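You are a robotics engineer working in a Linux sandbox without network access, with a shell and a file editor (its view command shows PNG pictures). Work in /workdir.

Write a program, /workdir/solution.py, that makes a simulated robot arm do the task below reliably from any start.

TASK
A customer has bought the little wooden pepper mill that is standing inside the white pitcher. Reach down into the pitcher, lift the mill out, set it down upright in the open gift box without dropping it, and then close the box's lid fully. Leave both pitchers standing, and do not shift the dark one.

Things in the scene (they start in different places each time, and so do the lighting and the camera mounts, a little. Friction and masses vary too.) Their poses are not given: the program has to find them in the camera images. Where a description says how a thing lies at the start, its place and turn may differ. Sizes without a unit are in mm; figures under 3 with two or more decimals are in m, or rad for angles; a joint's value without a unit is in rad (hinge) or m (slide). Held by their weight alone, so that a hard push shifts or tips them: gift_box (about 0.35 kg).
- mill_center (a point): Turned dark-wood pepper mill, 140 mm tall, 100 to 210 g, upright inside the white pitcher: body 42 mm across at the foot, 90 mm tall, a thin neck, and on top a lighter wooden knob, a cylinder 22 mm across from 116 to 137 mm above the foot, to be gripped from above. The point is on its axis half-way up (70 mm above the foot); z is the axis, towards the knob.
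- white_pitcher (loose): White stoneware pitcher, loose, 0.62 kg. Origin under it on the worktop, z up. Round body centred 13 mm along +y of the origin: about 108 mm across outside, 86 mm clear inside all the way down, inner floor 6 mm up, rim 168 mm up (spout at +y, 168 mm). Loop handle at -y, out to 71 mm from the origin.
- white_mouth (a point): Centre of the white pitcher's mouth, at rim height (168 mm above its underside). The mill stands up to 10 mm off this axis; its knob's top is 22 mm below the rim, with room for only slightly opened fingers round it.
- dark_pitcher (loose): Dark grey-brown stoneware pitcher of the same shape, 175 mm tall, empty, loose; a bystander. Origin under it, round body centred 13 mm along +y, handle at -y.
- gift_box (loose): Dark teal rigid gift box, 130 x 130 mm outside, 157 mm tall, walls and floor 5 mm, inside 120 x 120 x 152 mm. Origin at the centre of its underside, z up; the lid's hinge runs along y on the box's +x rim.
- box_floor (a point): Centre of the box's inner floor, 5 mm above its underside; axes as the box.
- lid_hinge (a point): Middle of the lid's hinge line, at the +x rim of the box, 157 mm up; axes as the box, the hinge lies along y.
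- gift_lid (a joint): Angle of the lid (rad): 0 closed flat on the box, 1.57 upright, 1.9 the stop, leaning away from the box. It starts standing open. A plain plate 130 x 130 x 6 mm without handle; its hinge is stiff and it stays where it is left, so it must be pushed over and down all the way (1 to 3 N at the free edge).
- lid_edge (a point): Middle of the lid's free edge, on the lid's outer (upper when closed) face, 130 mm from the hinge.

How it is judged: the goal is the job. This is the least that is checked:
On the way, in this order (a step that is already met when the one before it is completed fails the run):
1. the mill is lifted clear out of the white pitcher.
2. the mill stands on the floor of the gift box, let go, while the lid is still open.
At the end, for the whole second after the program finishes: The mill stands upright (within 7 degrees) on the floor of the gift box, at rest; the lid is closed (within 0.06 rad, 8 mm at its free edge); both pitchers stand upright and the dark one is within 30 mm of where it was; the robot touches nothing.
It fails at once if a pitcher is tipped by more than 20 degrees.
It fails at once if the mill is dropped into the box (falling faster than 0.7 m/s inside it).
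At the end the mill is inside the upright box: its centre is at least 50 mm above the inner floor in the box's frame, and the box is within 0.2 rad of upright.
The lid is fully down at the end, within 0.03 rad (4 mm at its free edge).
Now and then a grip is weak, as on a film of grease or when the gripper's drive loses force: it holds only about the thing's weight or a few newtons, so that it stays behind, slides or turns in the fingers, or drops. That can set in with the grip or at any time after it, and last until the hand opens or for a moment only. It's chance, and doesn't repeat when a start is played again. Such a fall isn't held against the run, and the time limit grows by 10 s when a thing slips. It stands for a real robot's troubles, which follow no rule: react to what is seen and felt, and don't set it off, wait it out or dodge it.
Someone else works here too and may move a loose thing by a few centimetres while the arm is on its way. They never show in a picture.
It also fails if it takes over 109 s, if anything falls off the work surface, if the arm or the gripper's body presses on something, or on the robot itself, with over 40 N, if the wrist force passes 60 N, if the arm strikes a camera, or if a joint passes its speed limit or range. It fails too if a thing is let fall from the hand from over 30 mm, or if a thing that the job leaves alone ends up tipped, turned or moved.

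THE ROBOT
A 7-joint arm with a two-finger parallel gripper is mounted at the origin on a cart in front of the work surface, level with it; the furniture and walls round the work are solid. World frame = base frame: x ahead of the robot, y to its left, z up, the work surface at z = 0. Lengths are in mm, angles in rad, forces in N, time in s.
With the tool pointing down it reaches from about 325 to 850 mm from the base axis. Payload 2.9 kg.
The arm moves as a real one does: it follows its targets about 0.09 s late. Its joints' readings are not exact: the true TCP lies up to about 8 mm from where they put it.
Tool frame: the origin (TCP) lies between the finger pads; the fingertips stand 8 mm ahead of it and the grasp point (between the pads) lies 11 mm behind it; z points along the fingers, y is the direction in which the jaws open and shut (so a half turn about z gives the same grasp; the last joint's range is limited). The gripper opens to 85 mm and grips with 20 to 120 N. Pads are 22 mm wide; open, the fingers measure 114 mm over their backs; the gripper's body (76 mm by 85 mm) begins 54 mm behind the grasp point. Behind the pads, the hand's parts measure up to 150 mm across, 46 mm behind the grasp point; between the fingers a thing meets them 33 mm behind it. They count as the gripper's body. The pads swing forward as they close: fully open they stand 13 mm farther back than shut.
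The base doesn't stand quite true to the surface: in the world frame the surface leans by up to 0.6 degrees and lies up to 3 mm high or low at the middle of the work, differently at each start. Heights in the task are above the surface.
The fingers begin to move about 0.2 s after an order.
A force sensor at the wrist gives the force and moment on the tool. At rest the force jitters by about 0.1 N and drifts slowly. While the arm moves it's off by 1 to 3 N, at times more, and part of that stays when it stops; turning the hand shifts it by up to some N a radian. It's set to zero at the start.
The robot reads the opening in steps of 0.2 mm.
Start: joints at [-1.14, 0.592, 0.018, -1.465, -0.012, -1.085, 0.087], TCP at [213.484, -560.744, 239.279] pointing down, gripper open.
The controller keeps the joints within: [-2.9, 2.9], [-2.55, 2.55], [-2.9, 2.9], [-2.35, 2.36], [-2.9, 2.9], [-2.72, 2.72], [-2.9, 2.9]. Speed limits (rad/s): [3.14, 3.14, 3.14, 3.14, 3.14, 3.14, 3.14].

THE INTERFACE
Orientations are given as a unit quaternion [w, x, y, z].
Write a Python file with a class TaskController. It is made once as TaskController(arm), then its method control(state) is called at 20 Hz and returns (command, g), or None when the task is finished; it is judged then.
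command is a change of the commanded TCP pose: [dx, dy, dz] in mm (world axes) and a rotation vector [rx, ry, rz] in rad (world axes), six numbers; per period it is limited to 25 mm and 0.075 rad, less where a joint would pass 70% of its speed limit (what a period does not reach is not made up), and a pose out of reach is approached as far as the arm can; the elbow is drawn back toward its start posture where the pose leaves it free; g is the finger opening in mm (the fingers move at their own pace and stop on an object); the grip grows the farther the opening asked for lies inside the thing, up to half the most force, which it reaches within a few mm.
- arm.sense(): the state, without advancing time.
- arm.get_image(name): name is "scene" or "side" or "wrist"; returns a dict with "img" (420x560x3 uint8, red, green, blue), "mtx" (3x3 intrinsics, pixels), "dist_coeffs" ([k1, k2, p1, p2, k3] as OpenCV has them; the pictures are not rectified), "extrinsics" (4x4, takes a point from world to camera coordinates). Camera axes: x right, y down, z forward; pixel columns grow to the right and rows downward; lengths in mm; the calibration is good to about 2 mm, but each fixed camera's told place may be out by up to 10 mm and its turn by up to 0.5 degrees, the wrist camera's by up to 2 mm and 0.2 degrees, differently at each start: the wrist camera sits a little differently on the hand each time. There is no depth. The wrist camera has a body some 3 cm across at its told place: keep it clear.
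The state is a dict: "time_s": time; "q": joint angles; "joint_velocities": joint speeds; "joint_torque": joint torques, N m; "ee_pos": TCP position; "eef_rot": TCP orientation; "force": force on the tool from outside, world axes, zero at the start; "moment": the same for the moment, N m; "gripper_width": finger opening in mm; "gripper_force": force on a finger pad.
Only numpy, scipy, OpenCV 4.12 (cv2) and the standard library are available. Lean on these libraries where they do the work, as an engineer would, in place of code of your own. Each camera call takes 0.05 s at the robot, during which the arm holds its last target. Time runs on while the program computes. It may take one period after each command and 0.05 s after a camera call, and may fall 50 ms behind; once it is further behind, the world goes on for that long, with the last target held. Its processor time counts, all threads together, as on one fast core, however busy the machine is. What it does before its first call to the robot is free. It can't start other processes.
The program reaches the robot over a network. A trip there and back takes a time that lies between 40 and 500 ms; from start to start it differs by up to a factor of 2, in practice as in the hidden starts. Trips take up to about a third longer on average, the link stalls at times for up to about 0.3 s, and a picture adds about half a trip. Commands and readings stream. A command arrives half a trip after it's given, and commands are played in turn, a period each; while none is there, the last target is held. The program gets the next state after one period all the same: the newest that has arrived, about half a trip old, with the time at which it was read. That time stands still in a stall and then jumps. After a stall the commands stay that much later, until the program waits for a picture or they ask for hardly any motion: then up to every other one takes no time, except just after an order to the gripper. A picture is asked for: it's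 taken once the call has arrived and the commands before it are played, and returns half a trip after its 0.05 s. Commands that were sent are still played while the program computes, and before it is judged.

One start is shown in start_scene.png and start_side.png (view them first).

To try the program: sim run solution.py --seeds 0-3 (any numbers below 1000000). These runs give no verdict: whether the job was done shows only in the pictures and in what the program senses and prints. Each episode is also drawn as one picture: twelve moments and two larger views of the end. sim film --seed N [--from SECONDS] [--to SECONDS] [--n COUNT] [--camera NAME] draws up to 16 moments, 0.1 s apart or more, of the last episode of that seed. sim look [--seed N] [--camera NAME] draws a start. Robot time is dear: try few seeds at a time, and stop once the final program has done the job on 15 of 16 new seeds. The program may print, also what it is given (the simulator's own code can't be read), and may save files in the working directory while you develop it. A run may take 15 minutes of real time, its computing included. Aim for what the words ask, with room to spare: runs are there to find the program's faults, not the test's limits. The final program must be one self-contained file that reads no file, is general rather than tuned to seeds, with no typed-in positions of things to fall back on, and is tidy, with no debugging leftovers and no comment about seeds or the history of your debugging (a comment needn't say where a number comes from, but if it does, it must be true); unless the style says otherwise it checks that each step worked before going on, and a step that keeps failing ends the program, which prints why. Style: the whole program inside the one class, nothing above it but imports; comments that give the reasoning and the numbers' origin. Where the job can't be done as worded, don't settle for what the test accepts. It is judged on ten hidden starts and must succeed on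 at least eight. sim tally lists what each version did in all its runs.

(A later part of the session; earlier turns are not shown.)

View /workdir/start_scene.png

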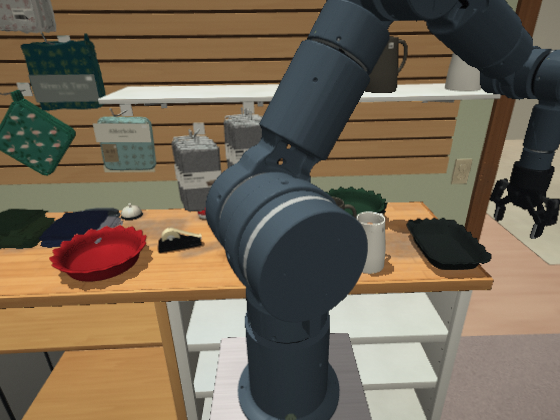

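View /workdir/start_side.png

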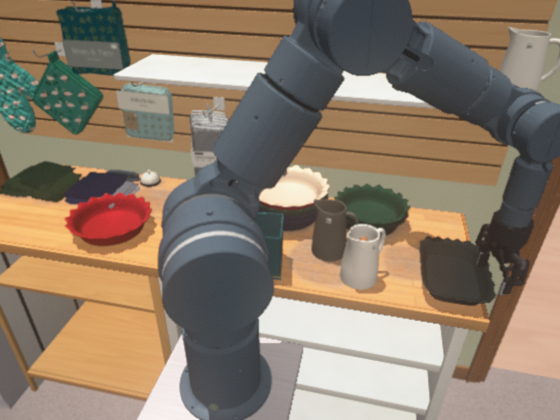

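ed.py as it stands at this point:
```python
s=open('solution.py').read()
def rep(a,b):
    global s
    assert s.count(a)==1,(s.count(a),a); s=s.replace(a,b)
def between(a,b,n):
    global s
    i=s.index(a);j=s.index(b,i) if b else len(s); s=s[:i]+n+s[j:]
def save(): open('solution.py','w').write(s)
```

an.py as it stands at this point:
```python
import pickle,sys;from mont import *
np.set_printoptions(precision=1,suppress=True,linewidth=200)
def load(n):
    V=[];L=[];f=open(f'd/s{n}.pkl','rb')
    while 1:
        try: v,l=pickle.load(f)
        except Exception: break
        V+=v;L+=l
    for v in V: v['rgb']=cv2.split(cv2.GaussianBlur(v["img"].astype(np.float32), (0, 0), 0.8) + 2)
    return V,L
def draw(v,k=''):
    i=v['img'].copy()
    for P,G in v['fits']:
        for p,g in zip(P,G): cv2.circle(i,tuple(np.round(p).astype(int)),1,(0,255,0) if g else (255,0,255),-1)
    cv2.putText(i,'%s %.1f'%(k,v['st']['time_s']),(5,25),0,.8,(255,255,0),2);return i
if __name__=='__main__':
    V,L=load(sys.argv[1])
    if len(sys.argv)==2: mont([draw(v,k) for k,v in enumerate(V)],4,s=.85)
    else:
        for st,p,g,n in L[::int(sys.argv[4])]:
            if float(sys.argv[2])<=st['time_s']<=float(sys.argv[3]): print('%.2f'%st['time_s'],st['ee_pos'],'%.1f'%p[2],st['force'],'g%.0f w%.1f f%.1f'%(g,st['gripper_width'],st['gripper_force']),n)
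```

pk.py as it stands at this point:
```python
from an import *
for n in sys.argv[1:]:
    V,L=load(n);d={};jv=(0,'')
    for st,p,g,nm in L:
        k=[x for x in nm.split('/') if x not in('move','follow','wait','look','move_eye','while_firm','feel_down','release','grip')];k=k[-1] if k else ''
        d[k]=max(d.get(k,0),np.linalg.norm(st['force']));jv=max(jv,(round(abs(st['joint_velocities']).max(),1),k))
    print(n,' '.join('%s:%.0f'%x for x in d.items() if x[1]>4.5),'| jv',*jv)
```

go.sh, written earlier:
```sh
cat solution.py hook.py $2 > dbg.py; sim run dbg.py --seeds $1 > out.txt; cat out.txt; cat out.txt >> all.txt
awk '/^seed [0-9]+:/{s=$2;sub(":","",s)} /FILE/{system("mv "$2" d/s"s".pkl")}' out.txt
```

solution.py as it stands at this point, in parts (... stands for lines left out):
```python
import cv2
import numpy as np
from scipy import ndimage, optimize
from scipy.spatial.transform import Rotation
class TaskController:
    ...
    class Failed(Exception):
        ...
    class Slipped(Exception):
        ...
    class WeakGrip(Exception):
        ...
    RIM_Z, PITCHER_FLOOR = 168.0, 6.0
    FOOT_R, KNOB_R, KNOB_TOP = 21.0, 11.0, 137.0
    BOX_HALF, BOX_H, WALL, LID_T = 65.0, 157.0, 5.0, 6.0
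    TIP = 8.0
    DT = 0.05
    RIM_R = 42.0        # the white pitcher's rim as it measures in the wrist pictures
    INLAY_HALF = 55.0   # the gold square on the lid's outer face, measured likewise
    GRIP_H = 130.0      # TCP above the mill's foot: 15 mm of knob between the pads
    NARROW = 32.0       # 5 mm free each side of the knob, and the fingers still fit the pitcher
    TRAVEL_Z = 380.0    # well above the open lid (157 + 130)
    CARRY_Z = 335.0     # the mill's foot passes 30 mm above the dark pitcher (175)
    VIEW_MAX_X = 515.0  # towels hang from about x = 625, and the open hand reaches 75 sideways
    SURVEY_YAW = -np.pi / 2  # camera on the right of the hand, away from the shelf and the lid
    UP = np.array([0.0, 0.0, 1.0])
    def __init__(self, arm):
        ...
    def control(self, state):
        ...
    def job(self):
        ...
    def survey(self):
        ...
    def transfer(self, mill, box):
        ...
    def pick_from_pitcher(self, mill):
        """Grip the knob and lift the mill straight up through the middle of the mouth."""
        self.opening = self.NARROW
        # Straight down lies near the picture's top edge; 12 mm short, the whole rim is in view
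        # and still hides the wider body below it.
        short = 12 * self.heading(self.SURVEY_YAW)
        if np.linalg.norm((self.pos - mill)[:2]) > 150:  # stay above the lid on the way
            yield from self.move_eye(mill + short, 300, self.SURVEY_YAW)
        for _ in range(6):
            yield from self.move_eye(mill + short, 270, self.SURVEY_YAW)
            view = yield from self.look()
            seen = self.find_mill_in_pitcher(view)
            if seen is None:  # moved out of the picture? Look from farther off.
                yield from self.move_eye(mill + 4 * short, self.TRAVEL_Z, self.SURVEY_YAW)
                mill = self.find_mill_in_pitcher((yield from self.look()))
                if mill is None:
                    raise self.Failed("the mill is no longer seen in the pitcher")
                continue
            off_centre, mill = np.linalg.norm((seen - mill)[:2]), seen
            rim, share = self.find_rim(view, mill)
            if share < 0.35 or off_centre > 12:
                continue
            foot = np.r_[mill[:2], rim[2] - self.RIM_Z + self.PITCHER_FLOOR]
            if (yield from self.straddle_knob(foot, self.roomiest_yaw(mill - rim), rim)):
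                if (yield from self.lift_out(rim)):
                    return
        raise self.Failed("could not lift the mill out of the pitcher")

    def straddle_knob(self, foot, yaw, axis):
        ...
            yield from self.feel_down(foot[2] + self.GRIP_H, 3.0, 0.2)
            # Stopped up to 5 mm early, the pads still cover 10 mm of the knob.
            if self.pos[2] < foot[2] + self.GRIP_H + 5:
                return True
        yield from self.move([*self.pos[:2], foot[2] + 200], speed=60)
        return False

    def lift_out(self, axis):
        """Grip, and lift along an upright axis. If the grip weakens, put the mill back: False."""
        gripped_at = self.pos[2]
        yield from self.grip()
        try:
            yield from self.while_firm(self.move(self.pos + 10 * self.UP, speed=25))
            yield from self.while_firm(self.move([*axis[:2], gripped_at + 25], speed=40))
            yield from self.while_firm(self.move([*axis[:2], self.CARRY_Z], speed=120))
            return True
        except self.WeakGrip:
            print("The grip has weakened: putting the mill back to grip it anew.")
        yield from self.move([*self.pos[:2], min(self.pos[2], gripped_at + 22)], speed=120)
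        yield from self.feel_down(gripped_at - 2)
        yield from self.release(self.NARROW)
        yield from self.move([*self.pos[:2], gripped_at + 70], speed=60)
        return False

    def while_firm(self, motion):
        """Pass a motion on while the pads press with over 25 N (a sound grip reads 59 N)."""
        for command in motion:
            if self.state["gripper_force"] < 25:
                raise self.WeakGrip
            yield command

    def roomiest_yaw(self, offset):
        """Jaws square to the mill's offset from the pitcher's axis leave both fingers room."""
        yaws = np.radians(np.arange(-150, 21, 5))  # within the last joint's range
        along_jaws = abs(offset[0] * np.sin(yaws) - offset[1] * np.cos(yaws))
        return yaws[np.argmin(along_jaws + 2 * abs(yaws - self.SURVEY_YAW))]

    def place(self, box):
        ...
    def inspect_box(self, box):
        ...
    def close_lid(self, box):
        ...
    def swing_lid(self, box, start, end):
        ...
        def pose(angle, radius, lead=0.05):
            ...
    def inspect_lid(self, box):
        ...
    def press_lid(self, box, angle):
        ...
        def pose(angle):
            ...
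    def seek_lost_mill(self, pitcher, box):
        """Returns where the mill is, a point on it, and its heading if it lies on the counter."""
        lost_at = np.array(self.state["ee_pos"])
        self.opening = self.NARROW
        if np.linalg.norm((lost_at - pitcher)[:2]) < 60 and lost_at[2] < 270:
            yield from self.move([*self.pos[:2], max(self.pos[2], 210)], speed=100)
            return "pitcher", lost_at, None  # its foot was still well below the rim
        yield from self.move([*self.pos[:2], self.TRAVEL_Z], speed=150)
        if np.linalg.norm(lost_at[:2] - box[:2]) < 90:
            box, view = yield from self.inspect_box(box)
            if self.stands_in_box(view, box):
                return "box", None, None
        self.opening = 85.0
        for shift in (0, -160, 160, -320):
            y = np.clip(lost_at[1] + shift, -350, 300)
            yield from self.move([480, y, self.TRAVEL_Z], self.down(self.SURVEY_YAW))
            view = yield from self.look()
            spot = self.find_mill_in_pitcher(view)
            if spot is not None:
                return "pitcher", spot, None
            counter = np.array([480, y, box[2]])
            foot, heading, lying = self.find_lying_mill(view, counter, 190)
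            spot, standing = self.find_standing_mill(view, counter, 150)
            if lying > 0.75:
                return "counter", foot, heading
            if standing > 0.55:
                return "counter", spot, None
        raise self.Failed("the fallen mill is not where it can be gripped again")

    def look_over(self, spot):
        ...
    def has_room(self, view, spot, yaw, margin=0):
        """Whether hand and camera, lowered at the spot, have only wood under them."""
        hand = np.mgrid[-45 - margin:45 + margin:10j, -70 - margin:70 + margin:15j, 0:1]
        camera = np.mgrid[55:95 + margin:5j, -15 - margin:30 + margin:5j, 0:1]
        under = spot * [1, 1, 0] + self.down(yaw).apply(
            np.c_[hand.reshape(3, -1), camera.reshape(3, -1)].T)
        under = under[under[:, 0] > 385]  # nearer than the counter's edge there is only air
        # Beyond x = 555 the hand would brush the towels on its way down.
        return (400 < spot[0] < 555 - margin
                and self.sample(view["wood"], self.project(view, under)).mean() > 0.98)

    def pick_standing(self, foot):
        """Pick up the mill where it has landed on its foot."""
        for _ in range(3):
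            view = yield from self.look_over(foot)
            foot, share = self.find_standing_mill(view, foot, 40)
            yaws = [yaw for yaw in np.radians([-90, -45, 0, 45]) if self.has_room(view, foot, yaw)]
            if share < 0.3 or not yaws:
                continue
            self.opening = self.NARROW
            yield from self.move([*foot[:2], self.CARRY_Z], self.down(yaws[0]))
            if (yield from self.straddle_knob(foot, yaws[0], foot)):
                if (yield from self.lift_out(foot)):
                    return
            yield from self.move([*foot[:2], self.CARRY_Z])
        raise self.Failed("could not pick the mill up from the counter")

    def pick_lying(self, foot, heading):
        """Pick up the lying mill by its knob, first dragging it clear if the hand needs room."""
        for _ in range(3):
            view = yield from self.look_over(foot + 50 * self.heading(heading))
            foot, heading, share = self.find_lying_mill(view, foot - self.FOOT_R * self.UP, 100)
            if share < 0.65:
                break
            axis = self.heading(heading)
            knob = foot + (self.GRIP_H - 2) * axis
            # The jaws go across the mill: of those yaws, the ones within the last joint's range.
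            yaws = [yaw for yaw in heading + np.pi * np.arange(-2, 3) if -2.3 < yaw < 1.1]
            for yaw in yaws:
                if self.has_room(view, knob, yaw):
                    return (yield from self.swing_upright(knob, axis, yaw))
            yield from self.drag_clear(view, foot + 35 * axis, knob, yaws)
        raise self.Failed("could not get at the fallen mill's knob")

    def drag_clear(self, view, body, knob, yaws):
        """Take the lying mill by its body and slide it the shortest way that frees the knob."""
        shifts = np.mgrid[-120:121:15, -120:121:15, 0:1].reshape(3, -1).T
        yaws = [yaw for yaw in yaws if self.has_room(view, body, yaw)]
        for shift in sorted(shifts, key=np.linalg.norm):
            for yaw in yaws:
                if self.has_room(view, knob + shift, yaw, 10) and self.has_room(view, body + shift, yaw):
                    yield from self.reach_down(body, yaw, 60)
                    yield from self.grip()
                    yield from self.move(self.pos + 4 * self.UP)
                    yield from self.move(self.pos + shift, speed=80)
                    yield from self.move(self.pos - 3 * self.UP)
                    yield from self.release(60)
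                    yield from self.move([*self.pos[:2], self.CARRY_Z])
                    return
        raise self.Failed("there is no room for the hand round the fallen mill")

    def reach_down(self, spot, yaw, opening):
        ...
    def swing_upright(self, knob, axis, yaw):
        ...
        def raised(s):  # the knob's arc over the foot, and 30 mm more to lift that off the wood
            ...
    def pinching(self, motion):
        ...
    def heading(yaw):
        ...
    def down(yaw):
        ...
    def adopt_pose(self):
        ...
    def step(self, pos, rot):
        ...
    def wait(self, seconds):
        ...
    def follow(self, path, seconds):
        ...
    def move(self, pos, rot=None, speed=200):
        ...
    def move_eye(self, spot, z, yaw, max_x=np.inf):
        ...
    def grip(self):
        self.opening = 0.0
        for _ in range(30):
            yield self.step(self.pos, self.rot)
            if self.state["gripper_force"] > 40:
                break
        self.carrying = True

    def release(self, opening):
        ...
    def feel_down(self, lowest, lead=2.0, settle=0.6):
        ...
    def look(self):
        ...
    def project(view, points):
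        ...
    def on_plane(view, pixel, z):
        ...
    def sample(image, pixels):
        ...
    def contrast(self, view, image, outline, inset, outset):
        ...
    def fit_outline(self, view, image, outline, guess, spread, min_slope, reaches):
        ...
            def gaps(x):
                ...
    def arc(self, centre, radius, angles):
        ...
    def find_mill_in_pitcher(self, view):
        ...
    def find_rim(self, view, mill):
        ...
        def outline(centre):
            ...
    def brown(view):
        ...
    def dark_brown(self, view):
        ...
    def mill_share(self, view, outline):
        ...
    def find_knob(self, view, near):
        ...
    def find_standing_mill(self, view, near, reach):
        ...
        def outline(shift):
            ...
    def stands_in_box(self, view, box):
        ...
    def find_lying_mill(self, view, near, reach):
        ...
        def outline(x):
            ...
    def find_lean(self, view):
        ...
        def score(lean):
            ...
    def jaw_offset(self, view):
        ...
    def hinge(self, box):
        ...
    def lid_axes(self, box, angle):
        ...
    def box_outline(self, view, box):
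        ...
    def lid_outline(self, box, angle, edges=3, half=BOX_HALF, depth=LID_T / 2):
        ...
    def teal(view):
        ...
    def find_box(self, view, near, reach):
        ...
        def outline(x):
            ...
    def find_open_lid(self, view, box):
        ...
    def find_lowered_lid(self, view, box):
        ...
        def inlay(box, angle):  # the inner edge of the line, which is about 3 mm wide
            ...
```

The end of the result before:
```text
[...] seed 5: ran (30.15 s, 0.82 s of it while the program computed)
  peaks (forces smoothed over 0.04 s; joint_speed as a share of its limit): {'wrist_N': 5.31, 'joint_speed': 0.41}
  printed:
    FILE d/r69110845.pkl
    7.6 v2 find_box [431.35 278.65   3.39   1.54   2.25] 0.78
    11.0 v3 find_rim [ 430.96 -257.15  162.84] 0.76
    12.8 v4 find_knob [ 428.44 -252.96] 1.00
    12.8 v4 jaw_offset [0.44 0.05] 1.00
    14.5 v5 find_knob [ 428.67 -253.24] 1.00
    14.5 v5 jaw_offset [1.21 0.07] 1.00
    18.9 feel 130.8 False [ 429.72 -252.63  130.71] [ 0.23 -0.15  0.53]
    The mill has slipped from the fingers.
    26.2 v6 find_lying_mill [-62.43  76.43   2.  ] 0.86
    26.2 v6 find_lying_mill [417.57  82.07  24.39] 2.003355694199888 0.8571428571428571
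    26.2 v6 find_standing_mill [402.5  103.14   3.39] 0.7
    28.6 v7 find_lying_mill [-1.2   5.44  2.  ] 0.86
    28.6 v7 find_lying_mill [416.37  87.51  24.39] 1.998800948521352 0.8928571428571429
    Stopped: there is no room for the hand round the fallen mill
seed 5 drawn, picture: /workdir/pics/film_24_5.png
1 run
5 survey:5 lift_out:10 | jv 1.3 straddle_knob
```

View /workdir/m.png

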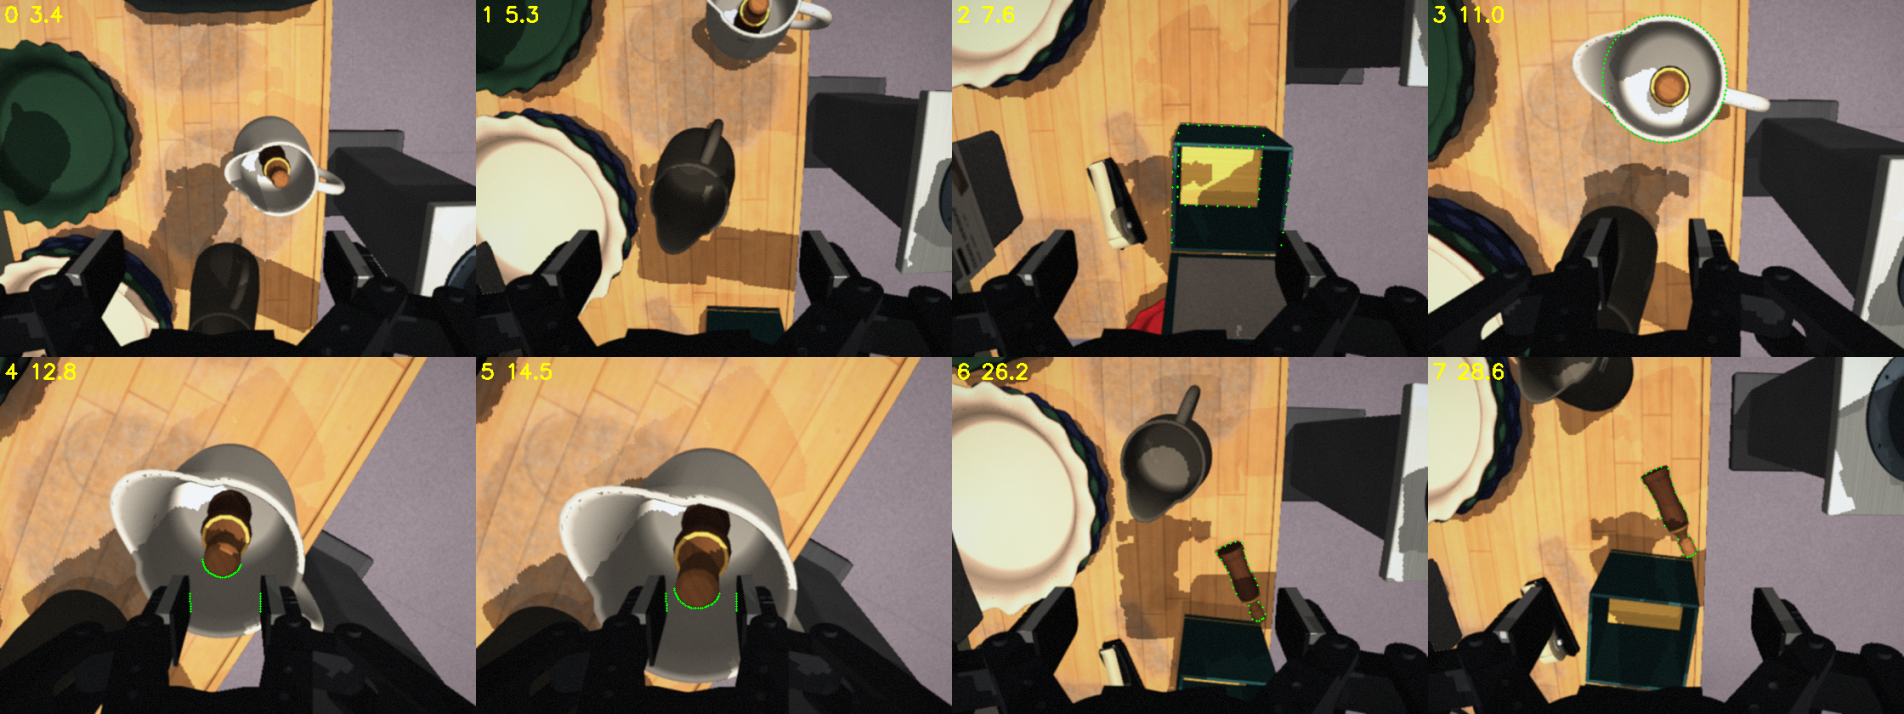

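```bash
cd /workdir; python3 - <<'E'
from ed import *
rep("400 < spot[0]","345 < spot[0]")
rep("# Beyond x = 555","# Nearer, the arm cannot fold; beyond x = 555")
rep("under[:, 0] > 385]  # nearer than the counter's edge there is only air","under[:, 0] > 365]  # before the counter's edge there is only air")
rep("[480, y, box[2]]","[480, y, box[2] / 2]")
rep("            counter = np.array","            # The box's measured height is about as uncertain as the counter's nominal one, 0.\n            counter = np.array")
rep("self.drag_clear(view, foot + 35 * axis, knob, yaws)","self.drag_clear(view, foot, axis, yaws)")
between("    def drag_clear","                    yield from self.reach_down(body",'''    def drag_clear(self, view, foot, axis, yaws):
        """Take the lying mill by its body and slide it the shortest way that frees the knob."""
        knob = foot + self.GRIP_H * axis
        grips = [(foot + length * axis, yaw) for length in (50, 72, 28) for yaw in yaws
                 if self.has_room(view, foot + length * axis, yaw)]
        shifts = np.mgrid[-120:121:15, -120:121:15, 0:1].reshape(3, -1).T
        for shift in sorted(shifts, key=np.linalg.norm):
            for body, yaw in grips:
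                if (min(foot[0], knob[0]) + shift[0] > 385  # well back from the counter's edge
                        and self.has_room(view, knob + shift, yaw, 8)
                        and self.has_room(view, body + shift, yaw)):
''')
between("    def lift_out","    def roomiest",'''    def lift_out(self, axis):
        """Grip, and lift along an upright axis. If the grip weakens, set down and grip anew."""
        gripped_at = self.pos[2]
        for _ in range(3):
            yield from self.grip()
            try:
                yield from self.while_firm(self.move(self.pos + 10 * self.UP, speed=25))
                yield from self.while_firm(self.move([*axis[:2], gripped_at + 25], speed=40))
                yield from self.while_firm(self.move([*axis[:2], self.CARRY_Z], speed=120))
                return
            except self.WeakGrip:
                print("The grip has weakened: setting the mill back down to grip it anew.")
            yield from self.move([*self.pos[:2], min(self.pos[2], gripped_at + 22)], speed=100)
            yield from self.feel_down(gripped_at - 2)
            yield from self.release(self.NARROW)
            yield from self.feel_down(gripped_at, 3.0, 0.3)
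        raise self.Failed("the grip stays weak")

    def while_firm(self, motion):
        """Pass a motion on while the pads press with over 35 N (a sound grip reads 59 N)."""
        for command in motion:
            yield command
            if self.state["gripper_force"] < 35:
                raise self.WeakGrip

''')
rep('''["gripper_force"] > 40''','''["gripper_force"] > 50''')
rep('''                if (yield from self.lift_out(rim)):
                    return
''','''                return (yield from self.lift_out(rim))
''')
rep('''                if (yield from self.lift_out(foot)):
                    return
''','''                return (yield from self.lift_out(foot))
''')
save()
E
sh go.sh 5 inj.py; python3 an.py 5; python3 an.py 5 0 100 5 | grep upright; python3 pk.py 5
```

View /workdir/m.png

```text
seed 5: ran (90.73 s, 1.59 s of it while the program computed)
  peaks (forces smoothed over 0.04 s; joint_speed as a share of its limit): {'wrist_N': 42.05, 'joint_speed': 0.47}
  printed:
    FILE d/r69110845.pkl
    7.6 v2 find_box [431.35 278.65   3.39   1.54   2.25] 0.78
    11.0 v3 find_rim [ 430.96 -257.17  162.9 ] 0.76
    12.7 v4 find_knob [ 428.41 -252.99] 1.00
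    12.7 v4 jaw_offset [0.36 0.02] 1.00
    14.4 v5 find_knob [ 428.73 -253.24] 1.00
    14.4 v5 jaw_offset [1.14 0.01] 1.00
    18.8 feel 130.9 False [ 429.72 -252.67  130.81] [ 0.14 -0.37  0.44]
    The mill has slipped from the fingers.
    26.1 v6 find_lying_mill [-23.92 108.76   0.94] 0.93
    26.1 v6 find_lying_mill [456.08 120.48  22.69] 0.9380837466328861 1.0
    26.1 v6 find_standing_mill [467.5  139.21   1.69] 0.5666666666666667
    28.3 v7 find_lying_mill [3.72 2.87 0.95] 1.00
    28.3 v7 find_lying_mill [459.79 123.34  22.69] 0.9461038172733557 1.0
    33.2 feel 18.7 False [476.17 146.06  18.37] [ 1.02 -0.34  0.38]
    39.4 v8 find_lying_mill [  7.8  -65.86   1.05] 1.00
    39.4 v8 find_lying_mill [467.6   57.49  22.69] 1.0497421894568675 1.0
    44.1 feel 18.7 False [531.31 168.5   18.41] [ 0.72 -0.62  0.4 ]
    49.6 v9 find_lean -0.13999999999999968
    51.2 v10 find_lean -0.11999999999999966
    55.4 v11 find_box [430.48 280.47  -1.96   1.53   1.89] 0.88
    58.3 v12 find_box [430.5  281.25  -4.55   1.54   3.19] 0.65
    65.9 feel 120.7 True [430.48 280.47 131.88] [-0.21  0.17  4.96]
    69.8 v13 find_box [431.18 280.21  -0.79   1.53   1.53] 0.98
    69.8 v13 find_standing_mill [431.18 280.21   4.21] 0.5666666666666667
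    69.8 v13 find_open_lid [1.72] 1.00
    82.3 v14 find_lowered_lid [479.09 295.55  -0.67   1.51   1.29] 0.18
    85.9 v15 find_box [486.94 287.16  -0.     1.76   1.5 ] 0.10
    87.4 v16 find_box [395.09 147.64  10.58   0.9    3.03] 0.08
    89.1 v17 find_box [446.87 189.3  -28.72   1.61   1.61] 0.27
    Stopped: the open gift box was not found
seed 5 drawn, picture: /workdir/pics/film_25_5.png
1 run
39.63 [497.2 140.9 380.4] 376.0 [ 0.2 -0.3  0.3] g45 w85.0 f0.0 transfer/pick_lying/swing_upright/reach_down/move/follow
39.85 [497.2 140.8 380.3] 355.0 [ 0.3 -0.2  0.3] g45 w85.0 f0.0 transfer/pick_lying/swing_upright/reach_down/move/follow
40.12 [497.8 141.6 377.3] 336.9 [ 1.  -0.3  0.8] g45 w63.5 f0.0 transfer/pick_lying/swing_upright/reach_down/move/follow
40.37 [510.6 146.7 356.7] 334.6 [-0.3 -0.4  1. ] g45 w45.0 f0.0 transfer/pick_lying/swing_upright/reach_down/move/follow
40.62 [524.4 152.3 335.1] 319.5 [0.6 0.3 0.1] g45 w45.0 f0.0 transfer/pick_lying/swing_upright/reach_down/move/follow
40.84 [528.9 153.9 333.2] 274.2 [ 0.6 -0.7  1.2] g45 w45.0 f0.0 transfer/pick_lying/swing_upright/reach_down/move/follow
41.12 [533.7 155.3 325.1] 203.8 [ 0.3 -0.2  2.3] g45 w45.0 f0.0 transfer/pick_lying/swing_upright/reach_down/move/follow
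41.37 [533.2 155.9 280.8] 126.8 [-0.3 -1.4  2.3] g45 w45.0 f0.0 transfer/pick_lying/swing_upright/reach_down/move/follow
41.62 [533.7 155.7 208.2] 64.7 [-0.6 -0.9  1.2] g45 w45.0 f0.0 transfer/pick_lying/swing_upright/reach_down/move/follow
41.86 [533.5 155.1 135.4] 31.9 [-0.1  1.   0.9] g45 w45.0 f0.0 transfer/pick_lying/swing_upright/reach_down/move/follow
42.08 [532.6 155.6  75.7] 25.7 [-0.1 -0.6  0.4] g45 w45.0 f0.0 transfer/pick_lying/swing_upright/reach_down/move/follow
42.35 [531.5 155.9  34.2] 25.7 [ 0.4  0.1 -0.7] g45 w45.0 f0.0 transfer/pick_lying/swing_upright/reach_down/feel_down/wait
42.62 [531.7 154.7  26.7] 25.7 [ 0.2 -0.4  0.7] g45 w45.0 f0.0 transfer/pick_lying/swing_upright/reach_down/feel_down/wait
42.84 [531.3 154.5  26.5] 25.7 [ 0.2 -0.2  0.5] g45 w45.0 f0.0 transfer/pick_lying/swing_upright/reach_down/feel_down
43.12 [531.1 154.5  26.4] 24.2 [ 0.2 -0.6  0.3] g45 w45.0 f0.0 transfer/pick_lying/swing_upright/reach_down/feel_down
43.29 [531.  154.5  26.4] 23.0 [ 0.3 -0.6  0.4] g45 w45.0 f0.0 transfer/pick_lying/swing_upright/reach_down/feel_down
43.62 [530.6 154.3  23.5] 21.1 [ 0.4 -0.5  0.2] g45 w45.0 f0.0 transfer/pick_lying/swing_upright/reach_down/feel_down
43.87 [530.8 154.4  22.8] 19.6 [ 0.4 -0.3  0.7] g45 w45.0 f0.0 transfer/pick_lying/swing_upright/reach_down/feel_down
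44.13 [530.7 154.4  20.8] 18.4 [ 0.7 -0.6  0.4] g22 w45.0 f0.0 transfer/pick_lying/swing_upright/pinching
44.34 [530.6 154.3  19.4] 18.4 [ 0.6 -0.9  0.8] g21 w45.0 f0.0 transfer/pick_lying/swing_upright/pinching
44.54 [530.5 154.3  18.3] 18.4 [ 0.4 -0.7  0.5] g21 w45.0 f0.0 transfer/pick_lying/swing_upright/pinching
44.88 [530.6 154.4  18.4] 18.4 [ 0.6 -0.4  0.9] g21 w21.5 f3.3 transfer/pick_lying/swing_upright/pinching
45.10 [530.5 154.4  18.4] 18.4 [ 0.5 -0.4  0.8] g21 w21.5 f4.0 transfer/pick_lying/swing_upright/pinching
45.36 [530.5 154.4  18.4] 18.4 [ 0.5 -0.5  0.8] g21 w21.5 f4.9 transfer/pick_lying/swing_upright/pinching
45.60 [530.5 154.4  18.3] 18.4 [ 0.4 -0.6  0.8] g21 w21.3 f5.2 transfer/pick_lying/swing_upright/pinching
45.88 [530.6 154.5  18.4] 18.4 [ 0.7 -0.8  0.8] g21 w21.3 f5.3 transfer/pick_lying/swing_upright/pinching
46.12 [530.5 154.4  18.4] 18.4 [ 0.5 -0.7  0.9] g21 w21.3 f5.3 transfer/pick_lying/swing_upright/pinching
46.38 [530.5 154.4  18.3] 21.6 [ 0.4 -0.9  1.1] g21 w21.3 f5.3 transfer/pick_lying/swing_upright/pinching
46.54 [530.5 154.5  18.3] 34.9 [ 0.6 -0.8  1. ] g21 w21.3 f5.3 transfer/pick_lying/swing_upright/pinching
46.88 [530.4 154.4  18.3] 60.5 [ 0.6 -0.9  0.9] g21 w21.3 f5.3 transfer/pick_lying/swing_upright/pinching
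47.12 [528.8 153.8  30.8] 94.4 [-0.7 -0.1 -0.7] g21 w21.3 f5.3 transfer/pick_lying/swing_upright/pinching
47.37 [530.7 151.1  61.4] 128.5 [ 1.3  0.2 -1.8] g21 w21.3 f4.6 transfer/pick_lying/swing_upright/pinching
47.60 [522.2 143.4  92.7] 154.7 [-0.   0.1 -1.3] g21 w21.3 f4.5 transfer/pick_lying/swing_upright/pinching
47.79 [514.5 126.7 119.8] 169.9 [ 0.5 -1.3 -1.7] g21 w21.3 f4.7 transfer/pick_lying/swing_upright/pinching
48.12 [495.3  92.1 156.3] 176.3 [ 0.1 -0.7 -1.9] g21 w21.3 f5.0 transfer/pick_lying/swing_upright/pinching
48.38 [481.2  67.8 170.7] 178.2 [ 0.4 -1.  -1.4] g21 w21.3 f5.0 transfer/pick_lying/swing_upright/pinching
48.62 [471.3  51.1 176.4] 178.4 [ 0.4 -0.4 -0.3] g21 w21.3 f5.0 transfer/pick_lying/swing_upright/pinching
48.88 [465.8  42.8 178.2] 178.4 [ 0.3 -0.5 -1.2] g21 w21.3 f5.0 transfer/pick_lying/swing_upright/look/wait
49.67 [464.8  40.9 178.5] 178.4 [ 0.2 -0.8 -1.4] g21 w21.3 f5.0 transfer/pick_lying/swing_upright/pinching
49.92 [464.8  41.  178.5] 178.4 [-0.2 -0.9 -1.2] g21 w21.3 f5.0 transfer/pick_lying/swing_upright/pinching
50.12 [466.4  41.  177.3] 178.4 [ 0.6 -0.3 -1.3] g21 w21.3 f5.0 transfer/pick_lying/swing_upright/pinching
50.43 [465.2  38.9 180.4] 178.4 [-1.1 -2.5 -1.9] g21 w21.3 f5.1 transfer/pick_lying/swing_upright/look/wait
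51.19 [466.   41.6 178.6] 178.4 [ 0.4 -0.5 -1.3] g0 w21.3 f5.1 transfer/pick_lying/swing_upright/grip
51.50 [466.   41.9 178.4] 178.4 [ 0.5 -0.3 -1.6] g0 w21.3 f5.1 transfer/pick_lying/swing_upright/grip
51.74 [466.   41.9 178.5] 178.4 [ 0.7 -0.1 -1.6] g0 w19.5 f49.3 transfer/pick_lying/swing_upright/grip
52.00 [466.1  41.3 178.7] 185.8 [ 0.3 -0.3 -1.2] g0 w18.9 f58.6 transfer/pick_lying/swing_upright/move/follow
52.24 [466.1  41.5 178.8] 220.3 [ 0.4 -0.4 -1.3] g0 w18.9 f58.6 transfer/pick_lying/swing_upright/move/follow
52.41 [464.8  41.8 179.8] 272.9 [ 0.6  0.  -1.4] g0 w18.9 f58.7 transfer/pick_lying/swing_upright/move/follow
52.74 [464.6  41.2 220.5] 317.2 [-0.1 -0.2 -2.1] g0 w18.9 f58.6 transfer/pick_lying/swing_upright/move/follow
52.98 [465.   41.3 270.7] 334.4 [ 0.1  0.1 -2.7] g0 w18.9 f58.7 transfer/pick_lying/swing_upright/move/follow
5 survey:5 lift_out:6 place:16 drag_clear:22 swing_lid:60 | jv 1.5 inspect_lid
```

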